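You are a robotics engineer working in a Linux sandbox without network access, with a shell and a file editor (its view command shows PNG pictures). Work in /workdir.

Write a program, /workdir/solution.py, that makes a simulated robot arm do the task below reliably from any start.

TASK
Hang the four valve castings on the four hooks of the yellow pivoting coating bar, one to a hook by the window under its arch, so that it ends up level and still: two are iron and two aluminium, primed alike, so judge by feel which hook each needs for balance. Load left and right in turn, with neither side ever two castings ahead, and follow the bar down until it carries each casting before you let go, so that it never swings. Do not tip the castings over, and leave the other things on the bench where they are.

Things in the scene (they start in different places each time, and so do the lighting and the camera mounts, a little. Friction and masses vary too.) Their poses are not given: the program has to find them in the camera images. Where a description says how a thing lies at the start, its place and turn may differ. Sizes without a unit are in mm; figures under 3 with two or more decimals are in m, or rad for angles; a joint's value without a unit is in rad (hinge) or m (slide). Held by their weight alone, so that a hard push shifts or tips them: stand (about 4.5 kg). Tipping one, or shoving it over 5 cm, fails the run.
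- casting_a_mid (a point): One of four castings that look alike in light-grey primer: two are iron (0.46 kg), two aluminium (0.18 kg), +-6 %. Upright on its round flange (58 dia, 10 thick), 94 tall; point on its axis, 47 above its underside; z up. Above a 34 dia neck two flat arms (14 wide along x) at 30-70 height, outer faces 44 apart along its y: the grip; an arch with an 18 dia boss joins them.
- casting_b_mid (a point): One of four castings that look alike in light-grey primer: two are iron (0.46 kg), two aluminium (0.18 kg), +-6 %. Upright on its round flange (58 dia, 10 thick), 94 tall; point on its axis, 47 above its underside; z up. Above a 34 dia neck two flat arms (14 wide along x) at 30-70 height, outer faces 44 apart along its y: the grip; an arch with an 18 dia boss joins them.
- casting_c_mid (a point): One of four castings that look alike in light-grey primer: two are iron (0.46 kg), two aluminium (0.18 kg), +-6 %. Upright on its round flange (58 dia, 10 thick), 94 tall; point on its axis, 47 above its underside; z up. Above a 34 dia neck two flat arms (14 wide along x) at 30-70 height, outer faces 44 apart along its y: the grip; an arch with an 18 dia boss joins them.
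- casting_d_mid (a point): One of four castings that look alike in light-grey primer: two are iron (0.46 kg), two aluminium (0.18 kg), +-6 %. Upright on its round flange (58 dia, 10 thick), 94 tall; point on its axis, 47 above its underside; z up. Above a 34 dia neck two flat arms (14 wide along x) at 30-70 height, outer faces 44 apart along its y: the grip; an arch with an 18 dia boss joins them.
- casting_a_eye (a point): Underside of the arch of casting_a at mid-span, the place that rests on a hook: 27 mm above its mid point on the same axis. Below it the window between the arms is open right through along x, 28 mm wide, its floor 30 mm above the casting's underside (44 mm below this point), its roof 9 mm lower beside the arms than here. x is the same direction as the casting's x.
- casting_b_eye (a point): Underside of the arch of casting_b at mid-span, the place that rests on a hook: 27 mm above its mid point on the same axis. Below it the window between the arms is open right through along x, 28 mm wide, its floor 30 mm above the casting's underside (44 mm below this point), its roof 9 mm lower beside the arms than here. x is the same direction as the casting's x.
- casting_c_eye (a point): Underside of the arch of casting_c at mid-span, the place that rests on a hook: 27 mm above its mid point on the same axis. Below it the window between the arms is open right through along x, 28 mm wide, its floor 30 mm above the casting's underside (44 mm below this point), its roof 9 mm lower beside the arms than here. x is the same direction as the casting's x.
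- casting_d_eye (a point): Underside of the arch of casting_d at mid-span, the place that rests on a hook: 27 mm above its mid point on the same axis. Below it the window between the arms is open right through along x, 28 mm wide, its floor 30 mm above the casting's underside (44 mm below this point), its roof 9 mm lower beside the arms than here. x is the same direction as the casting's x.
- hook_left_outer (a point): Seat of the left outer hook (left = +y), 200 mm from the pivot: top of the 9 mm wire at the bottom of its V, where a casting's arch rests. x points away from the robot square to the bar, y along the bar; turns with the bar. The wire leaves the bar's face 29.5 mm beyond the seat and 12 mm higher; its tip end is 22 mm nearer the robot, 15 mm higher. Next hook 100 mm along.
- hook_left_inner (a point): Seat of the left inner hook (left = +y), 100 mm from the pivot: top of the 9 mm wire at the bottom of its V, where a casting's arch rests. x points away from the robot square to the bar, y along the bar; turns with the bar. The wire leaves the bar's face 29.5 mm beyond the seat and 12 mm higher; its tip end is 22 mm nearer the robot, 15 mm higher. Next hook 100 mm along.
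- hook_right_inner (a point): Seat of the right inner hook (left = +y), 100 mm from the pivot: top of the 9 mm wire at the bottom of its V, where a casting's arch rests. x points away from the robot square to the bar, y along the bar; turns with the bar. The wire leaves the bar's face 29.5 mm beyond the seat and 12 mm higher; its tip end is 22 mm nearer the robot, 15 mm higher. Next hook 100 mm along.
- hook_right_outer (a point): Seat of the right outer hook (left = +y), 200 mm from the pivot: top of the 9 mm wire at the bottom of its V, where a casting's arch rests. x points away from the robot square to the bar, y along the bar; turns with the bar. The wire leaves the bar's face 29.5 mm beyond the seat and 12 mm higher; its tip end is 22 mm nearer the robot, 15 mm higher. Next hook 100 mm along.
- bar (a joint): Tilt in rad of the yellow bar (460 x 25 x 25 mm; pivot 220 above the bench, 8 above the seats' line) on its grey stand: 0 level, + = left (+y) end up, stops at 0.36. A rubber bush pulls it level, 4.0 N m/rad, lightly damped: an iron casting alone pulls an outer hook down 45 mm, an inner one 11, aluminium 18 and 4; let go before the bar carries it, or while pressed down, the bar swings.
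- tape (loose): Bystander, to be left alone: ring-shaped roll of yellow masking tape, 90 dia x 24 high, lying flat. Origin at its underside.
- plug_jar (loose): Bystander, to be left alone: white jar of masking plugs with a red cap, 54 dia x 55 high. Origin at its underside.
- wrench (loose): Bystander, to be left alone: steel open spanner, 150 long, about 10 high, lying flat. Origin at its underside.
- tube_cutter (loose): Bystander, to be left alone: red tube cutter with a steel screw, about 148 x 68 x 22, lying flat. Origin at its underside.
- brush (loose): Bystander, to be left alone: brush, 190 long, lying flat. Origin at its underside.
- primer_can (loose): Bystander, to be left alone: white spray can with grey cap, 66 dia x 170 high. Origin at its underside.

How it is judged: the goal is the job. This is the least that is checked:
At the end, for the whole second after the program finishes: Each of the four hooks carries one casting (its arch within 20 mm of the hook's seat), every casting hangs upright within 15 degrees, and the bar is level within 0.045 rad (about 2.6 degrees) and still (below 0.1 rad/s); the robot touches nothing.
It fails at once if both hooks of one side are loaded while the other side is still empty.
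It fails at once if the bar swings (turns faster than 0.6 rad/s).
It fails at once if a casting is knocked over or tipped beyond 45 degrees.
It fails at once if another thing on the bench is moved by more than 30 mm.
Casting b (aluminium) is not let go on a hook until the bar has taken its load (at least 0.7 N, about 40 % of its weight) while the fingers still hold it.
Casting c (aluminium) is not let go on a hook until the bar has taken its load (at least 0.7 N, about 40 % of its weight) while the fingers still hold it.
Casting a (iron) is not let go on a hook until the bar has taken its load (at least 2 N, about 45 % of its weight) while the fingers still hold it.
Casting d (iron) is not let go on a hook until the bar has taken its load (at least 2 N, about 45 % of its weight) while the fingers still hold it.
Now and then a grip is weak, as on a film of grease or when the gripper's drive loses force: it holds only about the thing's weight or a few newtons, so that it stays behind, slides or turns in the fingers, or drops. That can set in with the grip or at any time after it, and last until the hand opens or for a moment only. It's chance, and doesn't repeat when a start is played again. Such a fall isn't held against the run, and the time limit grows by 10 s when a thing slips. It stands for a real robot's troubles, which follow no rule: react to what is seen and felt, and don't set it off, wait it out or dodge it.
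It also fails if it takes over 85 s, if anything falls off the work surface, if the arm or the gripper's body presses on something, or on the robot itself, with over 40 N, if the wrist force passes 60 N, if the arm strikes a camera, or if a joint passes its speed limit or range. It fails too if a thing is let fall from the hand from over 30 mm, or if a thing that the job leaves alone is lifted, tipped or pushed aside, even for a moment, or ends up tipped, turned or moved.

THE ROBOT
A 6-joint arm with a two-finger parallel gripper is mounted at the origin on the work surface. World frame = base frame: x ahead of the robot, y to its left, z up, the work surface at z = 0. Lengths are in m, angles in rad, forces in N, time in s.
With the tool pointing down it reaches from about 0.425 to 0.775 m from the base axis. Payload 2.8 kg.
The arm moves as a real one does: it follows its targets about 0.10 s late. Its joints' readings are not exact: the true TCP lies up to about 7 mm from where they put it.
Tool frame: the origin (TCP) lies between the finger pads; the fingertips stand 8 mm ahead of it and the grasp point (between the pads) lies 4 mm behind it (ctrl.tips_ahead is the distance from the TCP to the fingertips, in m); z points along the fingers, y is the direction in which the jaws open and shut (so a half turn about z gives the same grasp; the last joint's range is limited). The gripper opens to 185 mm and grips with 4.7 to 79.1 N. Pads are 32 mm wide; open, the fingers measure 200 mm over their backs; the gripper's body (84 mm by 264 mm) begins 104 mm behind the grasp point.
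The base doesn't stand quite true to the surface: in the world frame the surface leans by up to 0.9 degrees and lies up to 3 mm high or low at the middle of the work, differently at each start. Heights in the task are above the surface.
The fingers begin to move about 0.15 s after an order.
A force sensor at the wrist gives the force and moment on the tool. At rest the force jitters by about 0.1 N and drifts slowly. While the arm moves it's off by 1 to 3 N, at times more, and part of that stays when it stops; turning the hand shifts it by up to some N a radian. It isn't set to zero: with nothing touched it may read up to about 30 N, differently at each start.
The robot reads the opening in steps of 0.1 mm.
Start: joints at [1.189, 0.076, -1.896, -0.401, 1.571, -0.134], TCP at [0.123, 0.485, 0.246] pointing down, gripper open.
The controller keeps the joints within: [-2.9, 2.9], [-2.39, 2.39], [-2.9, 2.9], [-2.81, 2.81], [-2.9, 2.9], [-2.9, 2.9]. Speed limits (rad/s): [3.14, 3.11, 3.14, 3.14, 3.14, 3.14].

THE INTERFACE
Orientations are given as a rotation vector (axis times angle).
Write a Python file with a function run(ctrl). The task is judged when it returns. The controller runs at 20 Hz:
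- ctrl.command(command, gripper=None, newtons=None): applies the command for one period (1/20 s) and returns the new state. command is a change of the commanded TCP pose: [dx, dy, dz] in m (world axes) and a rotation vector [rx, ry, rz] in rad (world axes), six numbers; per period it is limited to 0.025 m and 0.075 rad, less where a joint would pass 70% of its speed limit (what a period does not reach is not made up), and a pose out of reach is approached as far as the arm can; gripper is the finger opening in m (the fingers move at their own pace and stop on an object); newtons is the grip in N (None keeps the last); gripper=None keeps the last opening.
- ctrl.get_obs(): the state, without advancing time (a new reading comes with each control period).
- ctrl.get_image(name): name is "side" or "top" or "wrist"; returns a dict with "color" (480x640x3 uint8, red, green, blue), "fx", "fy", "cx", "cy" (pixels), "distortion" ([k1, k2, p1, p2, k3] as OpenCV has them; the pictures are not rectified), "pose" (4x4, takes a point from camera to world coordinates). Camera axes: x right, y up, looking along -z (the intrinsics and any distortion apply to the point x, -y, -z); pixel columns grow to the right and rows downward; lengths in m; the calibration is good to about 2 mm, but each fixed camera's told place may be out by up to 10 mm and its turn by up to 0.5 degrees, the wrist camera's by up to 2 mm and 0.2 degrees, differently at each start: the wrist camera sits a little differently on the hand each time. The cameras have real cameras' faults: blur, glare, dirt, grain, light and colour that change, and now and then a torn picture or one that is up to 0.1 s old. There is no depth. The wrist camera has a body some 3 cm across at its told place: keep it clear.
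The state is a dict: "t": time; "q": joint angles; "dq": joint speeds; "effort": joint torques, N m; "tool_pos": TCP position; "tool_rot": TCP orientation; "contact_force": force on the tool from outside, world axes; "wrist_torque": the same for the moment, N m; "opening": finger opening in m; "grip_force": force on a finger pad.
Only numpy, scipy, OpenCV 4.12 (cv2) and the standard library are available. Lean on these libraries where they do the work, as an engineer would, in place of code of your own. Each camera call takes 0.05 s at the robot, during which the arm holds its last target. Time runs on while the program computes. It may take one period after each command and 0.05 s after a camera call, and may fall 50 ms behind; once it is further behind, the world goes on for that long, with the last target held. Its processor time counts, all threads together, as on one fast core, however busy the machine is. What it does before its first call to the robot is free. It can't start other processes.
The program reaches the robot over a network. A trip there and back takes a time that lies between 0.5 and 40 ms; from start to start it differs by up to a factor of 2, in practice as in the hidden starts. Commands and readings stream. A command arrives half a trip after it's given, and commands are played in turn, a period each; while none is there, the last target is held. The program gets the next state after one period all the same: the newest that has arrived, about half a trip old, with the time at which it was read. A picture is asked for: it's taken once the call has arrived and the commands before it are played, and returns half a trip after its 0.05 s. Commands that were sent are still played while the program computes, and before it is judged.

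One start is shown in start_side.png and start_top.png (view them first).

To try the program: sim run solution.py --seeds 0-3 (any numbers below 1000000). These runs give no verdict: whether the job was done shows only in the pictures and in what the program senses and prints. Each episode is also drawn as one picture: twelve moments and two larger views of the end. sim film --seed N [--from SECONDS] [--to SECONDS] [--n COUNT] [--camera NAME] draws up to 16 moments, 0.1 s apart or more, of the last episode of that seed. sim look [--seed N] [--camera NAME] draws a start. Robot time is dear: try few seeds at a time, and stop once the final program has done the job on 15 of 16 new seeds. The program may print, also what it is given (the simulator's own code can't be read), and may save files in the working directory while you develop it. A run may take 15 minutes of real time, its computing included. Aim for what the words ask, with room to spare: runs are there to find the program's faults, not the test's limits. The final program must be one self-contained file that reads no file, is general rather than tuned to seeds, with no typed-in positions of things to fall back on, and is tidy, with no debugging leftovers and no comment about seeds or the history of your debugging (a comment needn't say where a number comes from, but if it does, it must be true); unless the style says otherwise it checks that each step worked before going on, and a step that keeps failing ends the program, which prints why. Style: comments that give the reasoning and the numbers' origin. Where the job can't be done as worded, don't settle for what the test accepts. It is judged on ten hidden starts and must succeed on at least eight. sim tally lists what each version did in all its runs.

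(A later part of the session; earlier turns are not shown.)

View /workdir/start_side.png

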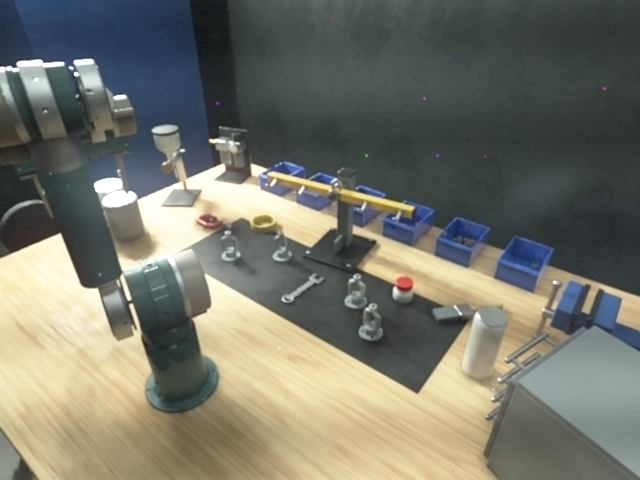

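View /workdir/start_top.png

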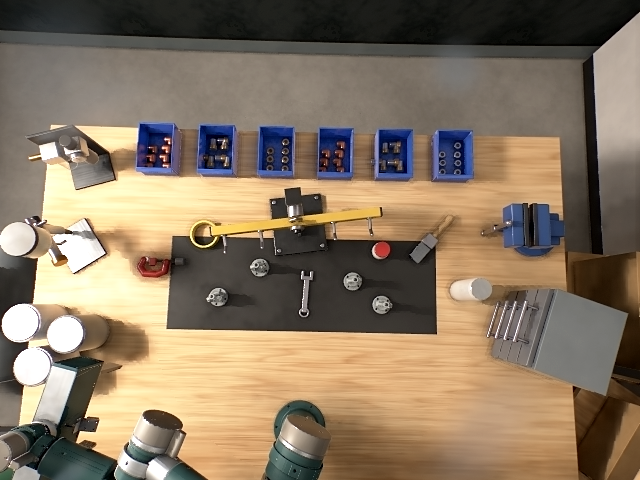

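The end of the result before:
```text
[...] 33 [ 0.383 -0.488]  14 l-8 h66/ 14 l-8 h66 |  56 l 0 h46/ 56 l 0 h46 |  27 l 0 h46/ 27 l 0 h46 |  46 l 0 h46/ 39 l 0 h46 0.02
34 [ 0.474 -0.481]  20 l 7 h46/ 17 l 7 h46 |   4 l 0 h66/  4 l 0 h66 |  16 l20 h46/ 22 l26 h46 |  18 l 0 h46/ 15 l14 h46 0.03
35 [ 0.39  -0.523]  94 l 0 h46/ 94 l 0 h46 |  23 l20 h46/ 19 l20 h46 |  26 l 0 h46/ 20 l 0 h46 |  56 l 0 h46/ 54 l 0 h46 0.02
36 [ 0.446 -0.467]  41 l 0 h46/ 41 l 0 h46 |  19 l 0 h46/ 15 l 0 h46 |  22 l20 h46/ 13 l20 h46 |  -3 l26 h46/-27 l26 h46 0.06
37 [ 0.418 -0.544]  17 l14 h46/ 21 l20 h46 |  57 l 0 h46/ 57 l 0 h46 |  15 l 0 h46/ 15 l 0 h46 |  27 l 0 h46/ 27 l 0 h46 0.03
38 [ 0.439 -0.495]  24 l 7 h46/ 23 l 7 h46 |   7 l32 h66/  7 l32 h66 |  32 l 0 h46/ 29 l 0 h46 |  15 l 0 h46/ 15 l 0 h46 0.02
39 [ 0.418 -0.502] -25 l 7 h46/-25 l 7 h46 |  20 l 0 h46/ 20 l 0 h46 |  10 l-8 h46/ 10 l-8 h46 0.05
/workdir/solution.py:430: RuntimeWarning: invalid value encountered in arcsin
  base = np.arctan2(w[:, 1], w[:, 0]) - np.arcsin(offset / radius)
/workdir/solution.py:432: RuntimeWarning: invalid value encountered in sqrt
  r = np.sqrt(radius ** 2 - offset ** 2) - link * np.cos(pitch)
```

```bash
cd /workdir; cat > wrap.txt <<'E'

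import pickle as _pk, os as _os, time as _tm
_run = run
class _Rec:
    def __init__(s,c): s.c=c;s.log=[];s.ims=[];s.job=None;s.tag=''
    def get_obs(s): return s.c.get_obs()
    def command(s,*a):
        o=s.c.command(*a);s.log.append(dict(o,cmd=s.job.arm.pose+np.r_[a[0][:3],0,0],tag=s.tag,g=a[1]));return o
    def get_image(s,n):
        im=s.c.get_image(n);s.ims.append(dict(im,name=n,tag=s.tag,t=s.c.get_obs()['t'],obs=s.c.get_obs(),hung=dict(s.job.hung),lb=s.job.level_bar));return im
def _tag(name,r):
    f=getattr(Job,name)
    def g(self,*a,**k):
        old=r.tag;r.tag=name
        try:
            out=f(self,*a,**k)
            if name=='sight_bar' and VERBOSE: print('     bar', None if out is None else ((out-self.bar(a[1]))*1e3).round(1))
            if name=='survey': print('     ',self.level_bar.round(3),'can',self.can.round(3),[((c.foot*1e3).round().astype(int).tolist(),round(np.degrees(c.yaw)),[round(s.score,2) for s in c.sightings]) for c in self.standing])
            if name=='pick' and VERBOSE: print('     held',(out[1]*1e3).round(1),'lean',round(np.degrees(self.arm.pose[4])),'yaw',round(np.degrees(self.arm.pose[3])),'foot',(a[0].foot*1e3).round(1))
            return out
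        finally: r.tag=old
    setattr(Job,name,g)
VERBOSE=True
def run(ctrl):
    np.set_printoptions(suppress=True,linewidth=200)
    r=_Rec(ctrl);init=Job.__init__
    def I(self,c): init(self,c);r.job=self
    Job.__init__=I
    for n in 'survey pick check_hold let_go bring thread hand_over withdraw confirm sight_bar search_again'.split(): _tag(n,r)
    F=Arm.fingers
    def fingers(self,o):
        if r.tag!='withdraw' or not FILM: return F(self,o)
        self.step(opening=o);r.tag='swing'
        for i in range(10): r.get_image('wrist')
        r.tag='withdraw';self.step();return self.state['opening']
    Arm.fingers=fingers
    try: _run(r)
    finally:
        key='%d'%(r.ims[0]['pose'][0,3]*1e6);print('key',key)
        _pk.dump((r.log,r.ims),open(f'd/r{key}.pkl','wb'))
FILM=True
E
cat > go.sh <<'E'
cat solution.py wrap.txt > dev.py; sim run dev.py --seeds $1
E
sh go.sh 0
```

```text
seed 0: stopped at 16.47 s: the program stopped with an error, or used up its computing time (16.47 s, 0.78 s of it while the program computed)
  peaks (forces smoothed over 0.04 s; joint_speed as a share of its limit): {'wrist_N': 3.29, 'joint_speed': 0.48}
  printed:
    Traceback (most recent call last):
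      File "/workdir/dev.py", line 980, in run
        try: _run(r)
             ~~~~^^^
      File "/workdir/dev.py", line 941, in run
        job.run()
        ~~~~~~~^^
      File "/workdir/dev.py", line 929, in run
        self.next_casting()
        ~~~~~~~~~~~~~~~~~^^
      File "/workdir/dev.py", line 921, in next_casting
        self.hang(casting, hook, way, held)
        ~~~~~~~~~^^^^^^^^^^^^^^^^^^^^^^^^^^
      File "/workdir/dev.py", line 903, in hang
        load = self.hand_over(hook, casting.weight)
      File "/workdir/dev.py", line 959, in g
        out=f(self,*a,**k)
      File "/workdir/dev.py", line 878, in hand_over
        raise Bumped(f"the hook's load stays at {load:.1f} N")
    program.Bumped: the hook's load stays at 1.5 N
      4.7 s  found the bar and 3 castings
          [ 0.605 -0.087  0.221 -0.048  0.001] can [ 0.404 -0.467  0.001] [([446, -219, 1], 15, [0.8, 0.78]), ([441, 91, 1], 18, [0.82]), ([393, -131, 1], 29, [0.76])]
      8.8 s  lifted 1.99 N: aluminium
         held [  0.1   1.1 -47.1] lean 7 yaw 17 foot [ 447.4 -219.     1. ]
         bar [ 1.5 -1.2 -1.2 -4.7  7.7]
    key 359674
seed 0 drawn, picture: /workdir/pics/film_4_0.png
1 run
```

```bash
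cd /workdir; cat > lg.py <<'E'
import pickle,sys,numpy as np
np.set_printoptions(precision=2,suppress=True,linewidth=200)
L,I=pickle.load(open(f'd/r{sys.argv[1]}.pkl','rb'))
a,b=float(sys.argv[2]),float(sys.argv[3]);st=int(sys.argv[4]) if len(sys.argv)>4 else 1
for l in [l for l in L if a<=l['t']<=b][::st]: print('%.2f'%l['t'],l['tag'][:5],(l['cmd'][:3]*1e3).round(1),((l['tool_pos']-l['cmd'][:3])*1e3).round(1),l['contact_force'],'%.1f %.0f'%(l['opening']*1e3,l['grip_force']))
E
cat > sh.py <<'E'
import pickle,sys,numpy as np,cv2
L,I=pickle.load(open(f'd/r{sys.argv[1]}.pkl','rb'))
a,b=float(sys.argv[2]),float(sys.argv[3])
im=[cv2.putText(i['color'][:380,:,::-1].copy(),'%d %s %.1f'%(k,i['tag'],i['t']),(5,370),0,.7,(0,0,255),2) for k,i in enumerate(I) if a<=i['t']<=b and i['tag']!='swing'][:12]
im+=[im[0]*0]*(-len(im)%3)
cv2.imwrite('m.png',np.vstack([np.hstack(im[k:k+3]) for k in range(0,len(im),3)]))
E
python3 lg.py 359674 11.3 17;python3 sh.py 359674 1 20
```

View /workdir/m.png

```text
11.31 threa [ 518.6 -284.7  208. ] [-7.1  0.1  0.5] [ 14.5    4.37 -23.12] 43.8 45
11.36 threa [ 521.1 -284.9  208. ] [-6.3  0.3  0.4] [ 14.19   4.48 -23.18] 43.8 45
11.41 threa [ 523.6 -285.   208. ] [-5.9  0.5  0.4] [ 14.52   4.34 -23.66] 43.8 45
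11.46 threa [ 526.1 -285.1  208. ] [-5.8  0.6  0.5] [ 14.52   4.4  -23.46] 43.8 45
11.51 threa [ 528.6 -285.3  208. ] [-5.8  0.7  0.6] [ 14.13   4.75 -23.48] 43.8 45
11.56 threa [ 531.1 -285.4  208. ] [-5.8  0.7  0.8] [ 13.86   4.69 -22.92] 43.8 45
11.61 threa [ 533.6 -285.5  208. ] [-5.8  0.7  0.9] [ 13.72   4.57 -22.82] 43.8 45
11.66 threa [ 536.1 -285.7  208. ] [-5.8  0.7  0.9] [ 14.17   4.43 -22.78] 43.8 45
11.71 threa [ 538.6 -285.8  208. ] [-5.8  0.7  0.9] [ 14.35   4.5  -22.96] 43.8 45
11.76 threa [ 541.1 -285.9  208. ] [-5.8  0.7  0.9] [ 13.96   4.28 -22.71] 43.8 45
11.81 threa [ 543.6 -286.1  208. ] [-5.8  0.7  0.8] [ 14.02   4.55 -23.1 ] 43.8 45
11.86 threa [ 546.  -286.2  208. ] [-5.8  0.7  0.8] [ 13.84   4.45 -23.08] 43.8 45
11.91 threa [ 548.5 -286.3  208. ] [-5.8  0.7  0.8] [ 14.57   4.68 -22.86] 43.8 45
11.96 threa [ 550.8 -286.4  208. ] [-5.6  0.7  0.8] [ 14.56   4.59 -23.38] 43.8 45
12.01 threa [ 552.6 -286.5  208. ] [-4.9  0.7  0.8] [ 14.07   4.25 -23.47] 43.8 45
12.06 threa [ 553.8 -286.6  208. ] [-3.7  0.6  0.8] [ 14.35   5.   -23.36] 43.8 45
12.11 threa [ 554.3 -286.6  208. ] [-2.2  0.5  0.8] [ 14.65   4.67 -22.76] 43.8 45
12.16 threa [ 554.4 -286.6  208. ] [-0.8  0.5  0.7] [ 14.66   4.72 -23.25] 43.8 45
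12.21 threa [ 554.4 -286.6  208. ] [0.  0.4 0.7] [ 14.42   4.6  -23.11] 43.8 45
12.26 threa [ 554.4 -286.6  208. ] [0.3 0.5 0.6] [ 14.19   4.92 -23.14] 43.8 45
12.31 threa [ 554.4 -286.6  208. ] [0.2 0.5 0.6] [ 13.92   4.84 -23.03] 43.8 45
12.36 hand_ [ 554.4 -286.6  208. ] [0.2 0.5 0.6] [ 13.95   4.88 -23.1 ] 43.8 45
12.41 hand_ [ 554.4 -286.6  208. ] [0.2 0.5 0.6] [ 13.81   4.94 -23.06] 43.8 45
12.46 hand_ [ 554.4 -286.6  208. ] [0.2 0.5 0.6] [ 13.82   4.95 -23.08] 43.8 45
12.51 hand_ [ 554.4 -286.6  208. ] [0.2 0.5 0.6] [ 13.94   4.97 -23.06] 43.8 45
12.56 hand_ [ 554.4 -286.6  208. ] [0.2 0.5 0.6] [ 13.89   4.9  -23.04] 43.8 45
12.61 hand_ [ 554.4 -286.6  206. ] [0.2 0.5 2.6] [ 13.93   4.87 -23.01] 43.8 45
12.66 hand_ [ 554.4 -286.6  204. ] [0.2 0.5 4.6] [ 13.96   4.99 -22.85] 43.8 45
12.71 hand_ [ 554.4 -286.6  202. ] [0.3 0.5 6.2] [ 13.42   5.19 -23.48] 43.8 45
12.76 hand_ [ 554.4 -286.6  200. ] [ 1.1 -0.1  7.9] [ 14.31   4.81 -21.93] 43.8 45
12.81 hand_ [ 554.4 -286.6  198. ] [ 1.6 -0.5  8.6] [ 14.55   4.81 -22.1 ] 43.8 45
12.86 hand_ [ 554.4 -286.6  196. ] [ 1.4 -0.3  8. ] [ 14.12   4.37 -22.71] 43.8 45
12.91 hand_ [ 554.4 -286.6  196. ] [ 0.9 -0.   5.1] [ 14.1    4.52 -23.19] 43.8 45
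12.96 hand_ [ 554.4 -286.6  196. ] [0.5 0.3 2.3] [ 14.39   4.38 -23.28] 43.8 45
13.01 hand_ [ 554.4 -286.6  196. ] [0.  0.6 0.5] [ 14.36   4.56 -23.82] 43.8 45
13.06 hand_ [ 554.4 -286.6  196. ] [-0.1  0.7  0. ] [ 14.33   4.68 -23.53] 43.8 45
13.11 hand_ [ 554.4 -286.6  196. ] [0.1 0.5 0.3] [ 14.36   4.77 -22.79] 43.8 45
13.16 hand_ [ 554.4 -286.6  196. ] [0.2 0.5 0.4] [ 14.32   4.64 -22.85] 43.8 45
13.21 hand_ [ 554.4 -286.6  196. ] [0.3 0.5 0.4] [ 14.26   4.63 -22.9 ] 43.8 45
13.26 hand_ [ 554.4 -286.6  196. ] [0.3 0.4 0.4] [ 14.24   4.59 -23.02] 43.8 45
13.31 hand_ [ 554.4 -286.6  196. ] [0.3 0.4 0.5] [ 14.18   4.53 -23.01] 43.8 45
13.36 hand_ [ 554.4 -286.6  195.5] [0.3 0.4 1. ] [ 14.08   4.59 -22.96] 43.8 45
13.41 hand_ [ 554.4 -286.6  194.5] [0.4 0.4 2. ] [ 14.1    4.55 -22.86] 43.8 45
13.46 hand_ [ 554.4 -286.6  193.5] [0.4 0.3 3. ] [ 13.87   4.74 -22.86] 43.8 45
13.51 hand_ [ 554.4 -286.6  192.5] [0.5 0.3 3.9] [ 13.89   4.88 -22.45] 43.8 45
13.56 hand_ [ 554.4 -286.6  191.5] [0.5 0.3 4.3] [ 13.96   4.7  -22.71] 43.8 45
13.61 hand_ [ 554.4 -286.6  191. ] [0.4 0.4 3.7] [ 14.22   4.63 -22.85] 43.8 45
13.66 hand_ [ 554.4 -286.6  191. ] [0.2 0.5 2.4] [ 14.13   4.36 -23.19] 43.8 45
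13.71 hand_ [ 554.4 -286.6  191. ] [0.1 0.6 1.3] [ 14.19   4.51 -23.45] 43.8 45
13.76 hand_ [ 554.4 -286.6  191. ] [-0.   0.7  0.6] [ 14.48   4.68 -23.54] 43.8 45
13.81 hand_ [ 554.4 -286.6  191. ] [0.  0.6 0.5] [ 14.35   4.67 -23.07] 43.8 45
13.86 hand_ [ 554.4 -286.6  191. ] [0.1 0.6 0.6] [ 14.31   4.67 -22.89] 43.8 45
13.91 hand_ [ 554.4 -286.6  191. ] [0.1 0.6 0.6] [ 14.35   4.81 -22.83] 43.8 45
13.96 hand_ [ 554.4 -286.6  191. ] [0.1 0.6 0.6] [ 14.24   4.81 -22.82] 43.8 45
14.01 hand_ [ 554.4 -286.6  191. ] [0.1 0.6 0.6] [ 14.3    4.83 -22.91] 43.8 45
14.06 hand_ [ 554.4 -286.6  191. ] [0.1 0.6 0.6] [ 14.31   4.83 -22.91] 43.8 45
14.11 hand_ [ 554.4 -286.6  190.5] [0.1 0.6 1.1] [ 14.32   4.84 -22.91] 43.8 45
14.16 hand_ [ 554.4 -286.6  189.5] [0.1 0.6 2.1] [ 14.19   4.93 -23.15] 43.8 45
14.21 hand_ [ 554.4 -286.6  188.5] [0.4 0.4 3.3] [ 14.37   4.74 -22.64] 43.8 45
14.26 hand_ [ 554.4 -286.6  187.5] [0.6 0.2 4. ] [ 14.21   4.65 -22.51] 43.8 45
14.31 hand_ [ 554.4 -286.6  186.5] [0.6 0.2 4. ] [ 14.1    4.82 -22.58] 43.8 45
14.36 hand_ [ 554.4 -286.6  186. ] [0.4 0.3 3.2] [ 14.23   4.58 -22.92] 43.8 45
14.41 hand_ [ 554.4 -286.6  186. ] [0.3 0.4 1.9] [ 14.62   4.2  -22.95] 43.8 45
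14.46 hand_ [ 554.4 -286.6  186. ] [0.1 0.6 0.9] [ 14.55   4.47 -23.24] 43.8 45
14.51 hand_ [ 554.4 -286.6  186. ] [0.  0.6 0.4] [ 14.47   4.72 -22.86] 43.8 45
14.56 hand_ [ 554.4 -286.6  186. ] [0.1 0.6 0.4] [ 14.26   4.6  -22.62] 43.8 45
14.61 hand_ [ 554.4 -286.6  186. ] [0.1 0.6 0.4] [ 14.33   4.61 -22.61] 43.8 45
14.66 hand_ [ 554.4 -286.6  186. ] [0.1 0.6 0.4] [ 14.27   4.64 -22.77] 43.8 45
14.71 hand_ [ 554.4 -286.6  186. ] [0.1 0.6 0.4] [ 14.37   4.65 -22.72] 43.8 45
14.76 hand_ [ 554.4 -286.6  186. ] [0.1 0.6 0.4] [ 14.37   4.64 -22.76] 43.8 45
14.81 hand_ [ 554.4 -286.6  185.5] [0.1 0.6 0.9] [ 14.42   4.69 -22.73] 43.8 45
14.86 hand_ [ 554.4 -286.6  184.5] [0.1 0.6 1.9] [ 14.24   4.67 -22.83] 43.8 45
14.91 hand_ [ 554.4 -286.6  183.5] [0.4 0.4 3.2] [ 14.17   4.38 -22.51] 43.8 45
14.96 hand_ [ 554.4 -286.6  182.5] [0.6 0.2 4. ] [ 14.4    4.88 -21.98] 43.8 45
15.01 hand_ [ 554.4 -286.6  181.5] [0.6 0.3 4.2] [ 14.42   4.89 -22.26] 43.8 45
15.06 hand_ [ 554.4 -286.6  181. ] [0.5 0.3 3.4] [ 14.85   4.92 -22.06] 43.8 45
15.11 hand_ [ 554.4 -286.6  181. ] [0.4 0.4 2.2] [ 14.93   5.11 -22.08] 43.8 45
15.16 hand_ [ 554.4 -286.6  181. ] [0.2 0.5 1.1] [ 14.8    4.93 -22.72] 43.8 45
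15.21 hand_ [ 554.4 -286.6  181. ] [0.1 0.6 0.6] [ 15.09   4.84 -22.33] 43.8 45
15.26 hand_ [ 554.4 -286.6  181. ] [0.1 0.6 0.5] [ 14.84   5.06 -22.04] 43.8 45
15.31 hand_ [ 554.4 -286.6  181. ] [0.2 0.6 0.5] [ 14.78   5.13 -21.97] 43.8 45
15.36 hand_ [ 554.4 -286.6  181. ] [0.2 0.6 0.6] [ 14.8    5.08 -21.97] 43.8 45
15.41 hand_ [ 554.4 -286.6  181. ] [0.2 0.6 0.6] [ 14.79   5.07 -21.89] 43.8 45
15.46 hand_ [ 554.4 -286.6  181. ] [0.2 0.6 0.5] [ 14.83   5.14 -21.89] 43.8 45
15.51 hand_ [ 554.4 -286.6  181. ] [0.2 0.6 0.6] [ 14.75   5.08 -22.01] 43.8 45
15.56 hand_ [ 554.4 -286.6  180.5] [0.2 0.6 1.1] [ 14.73   5.03 -21.94] 43.8 45
15.61 hand_ [ 554.4 -286.6  179.5] [0.2 0.6 2.1] [ 14.67   5.11 -22.13] 43.8 45
15.66 hand_ [ 554.4 -286.6  178.5] [0.4 0.4 3.2] [ 15.09   4.83 -21.9 ] 43.8 45
15.71 hand_ [ 554.4 -286.6  177.5] [0.6 0.3 4. ] [ 15.25   5.35 -21.15] 43.8 45
15.76 hand_ [ 554.4 -286.6  176.5] [0.6 0.3 4.1] [ 15.57   5.64 -21.81] 43.8 45
15.81 hand_ [ 554.4 -286.6  176. ] [0.5 0.4 3.3] [ 15.71   5.76 -21.78] 43.8 45
15.86 hand_ [ 554.4 -286.6  176. ] [0.4 0.5 2.1] [ 15.78   5.75 -21.87] 43.8 45
15.91 hand_ [ 554.4 -286.6  176. ] [0.2 0.5 1.1] [ 15.94   5.94 -22.14] 43.8 45
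15.96 hand_ [ 554.4 -286.6  176. ] [0.2 0.6 0.6] [ 16.09   5.87 -22.05] 43.8 45
16.01 hand_ [ 554.4 -286.6  176. ] [0.2 0.6 0.6] [ 15.67   6.13 -21.5 ] 43.8 45
16.06 hand_ [ 554.4 -286.6  176. ] [0.2 0.6 0.6] [ 15.7    6.07 -21.61] 43.8 45
16.11 hand_ [ 554.4 -286.6  176. ] [0.2 0.6 0.6] [ 15.61   6.06 -21.59] 43.8 45
16.16 hand_ [ 554.4 -286.6  176. ] [0.2 0.6 0.6] [ 15.63   6.17 -21.56] 43.8 45
16.21 hand_ [ 554.4 -286.6  176. ] [0.2 0.6 0.6] [ 15.55   6.09 -21.56] 43.8 45
16.26 hand_ [ 554.4 -286.6  176. ] [0.2 0.6 0.6] [ 15.64   6.15 -21.53] 43.8 45
16.31 hand_ [ 554.4 -286.6  175.5] [0.2 0.6 1.1] [ 15.59   6.   -21.52] 43.8 45
16.36 hand_ [ 554.4 -286.6  174.5] [0.2 0.6 2.1] [ 15.61   6.16 -21.61] 43.8 45
16.41 hand_ [ 554.4 -286.6  173.7] [0.4 0.4 3. ] [ 14.96   5.54 -21.15] 43.8 45
16.46 hand_ [ 554.4 -286.6  173.4] [0.5 0.3 3. ] [ 15.24   5.64 -20.93] 43.8 45
```

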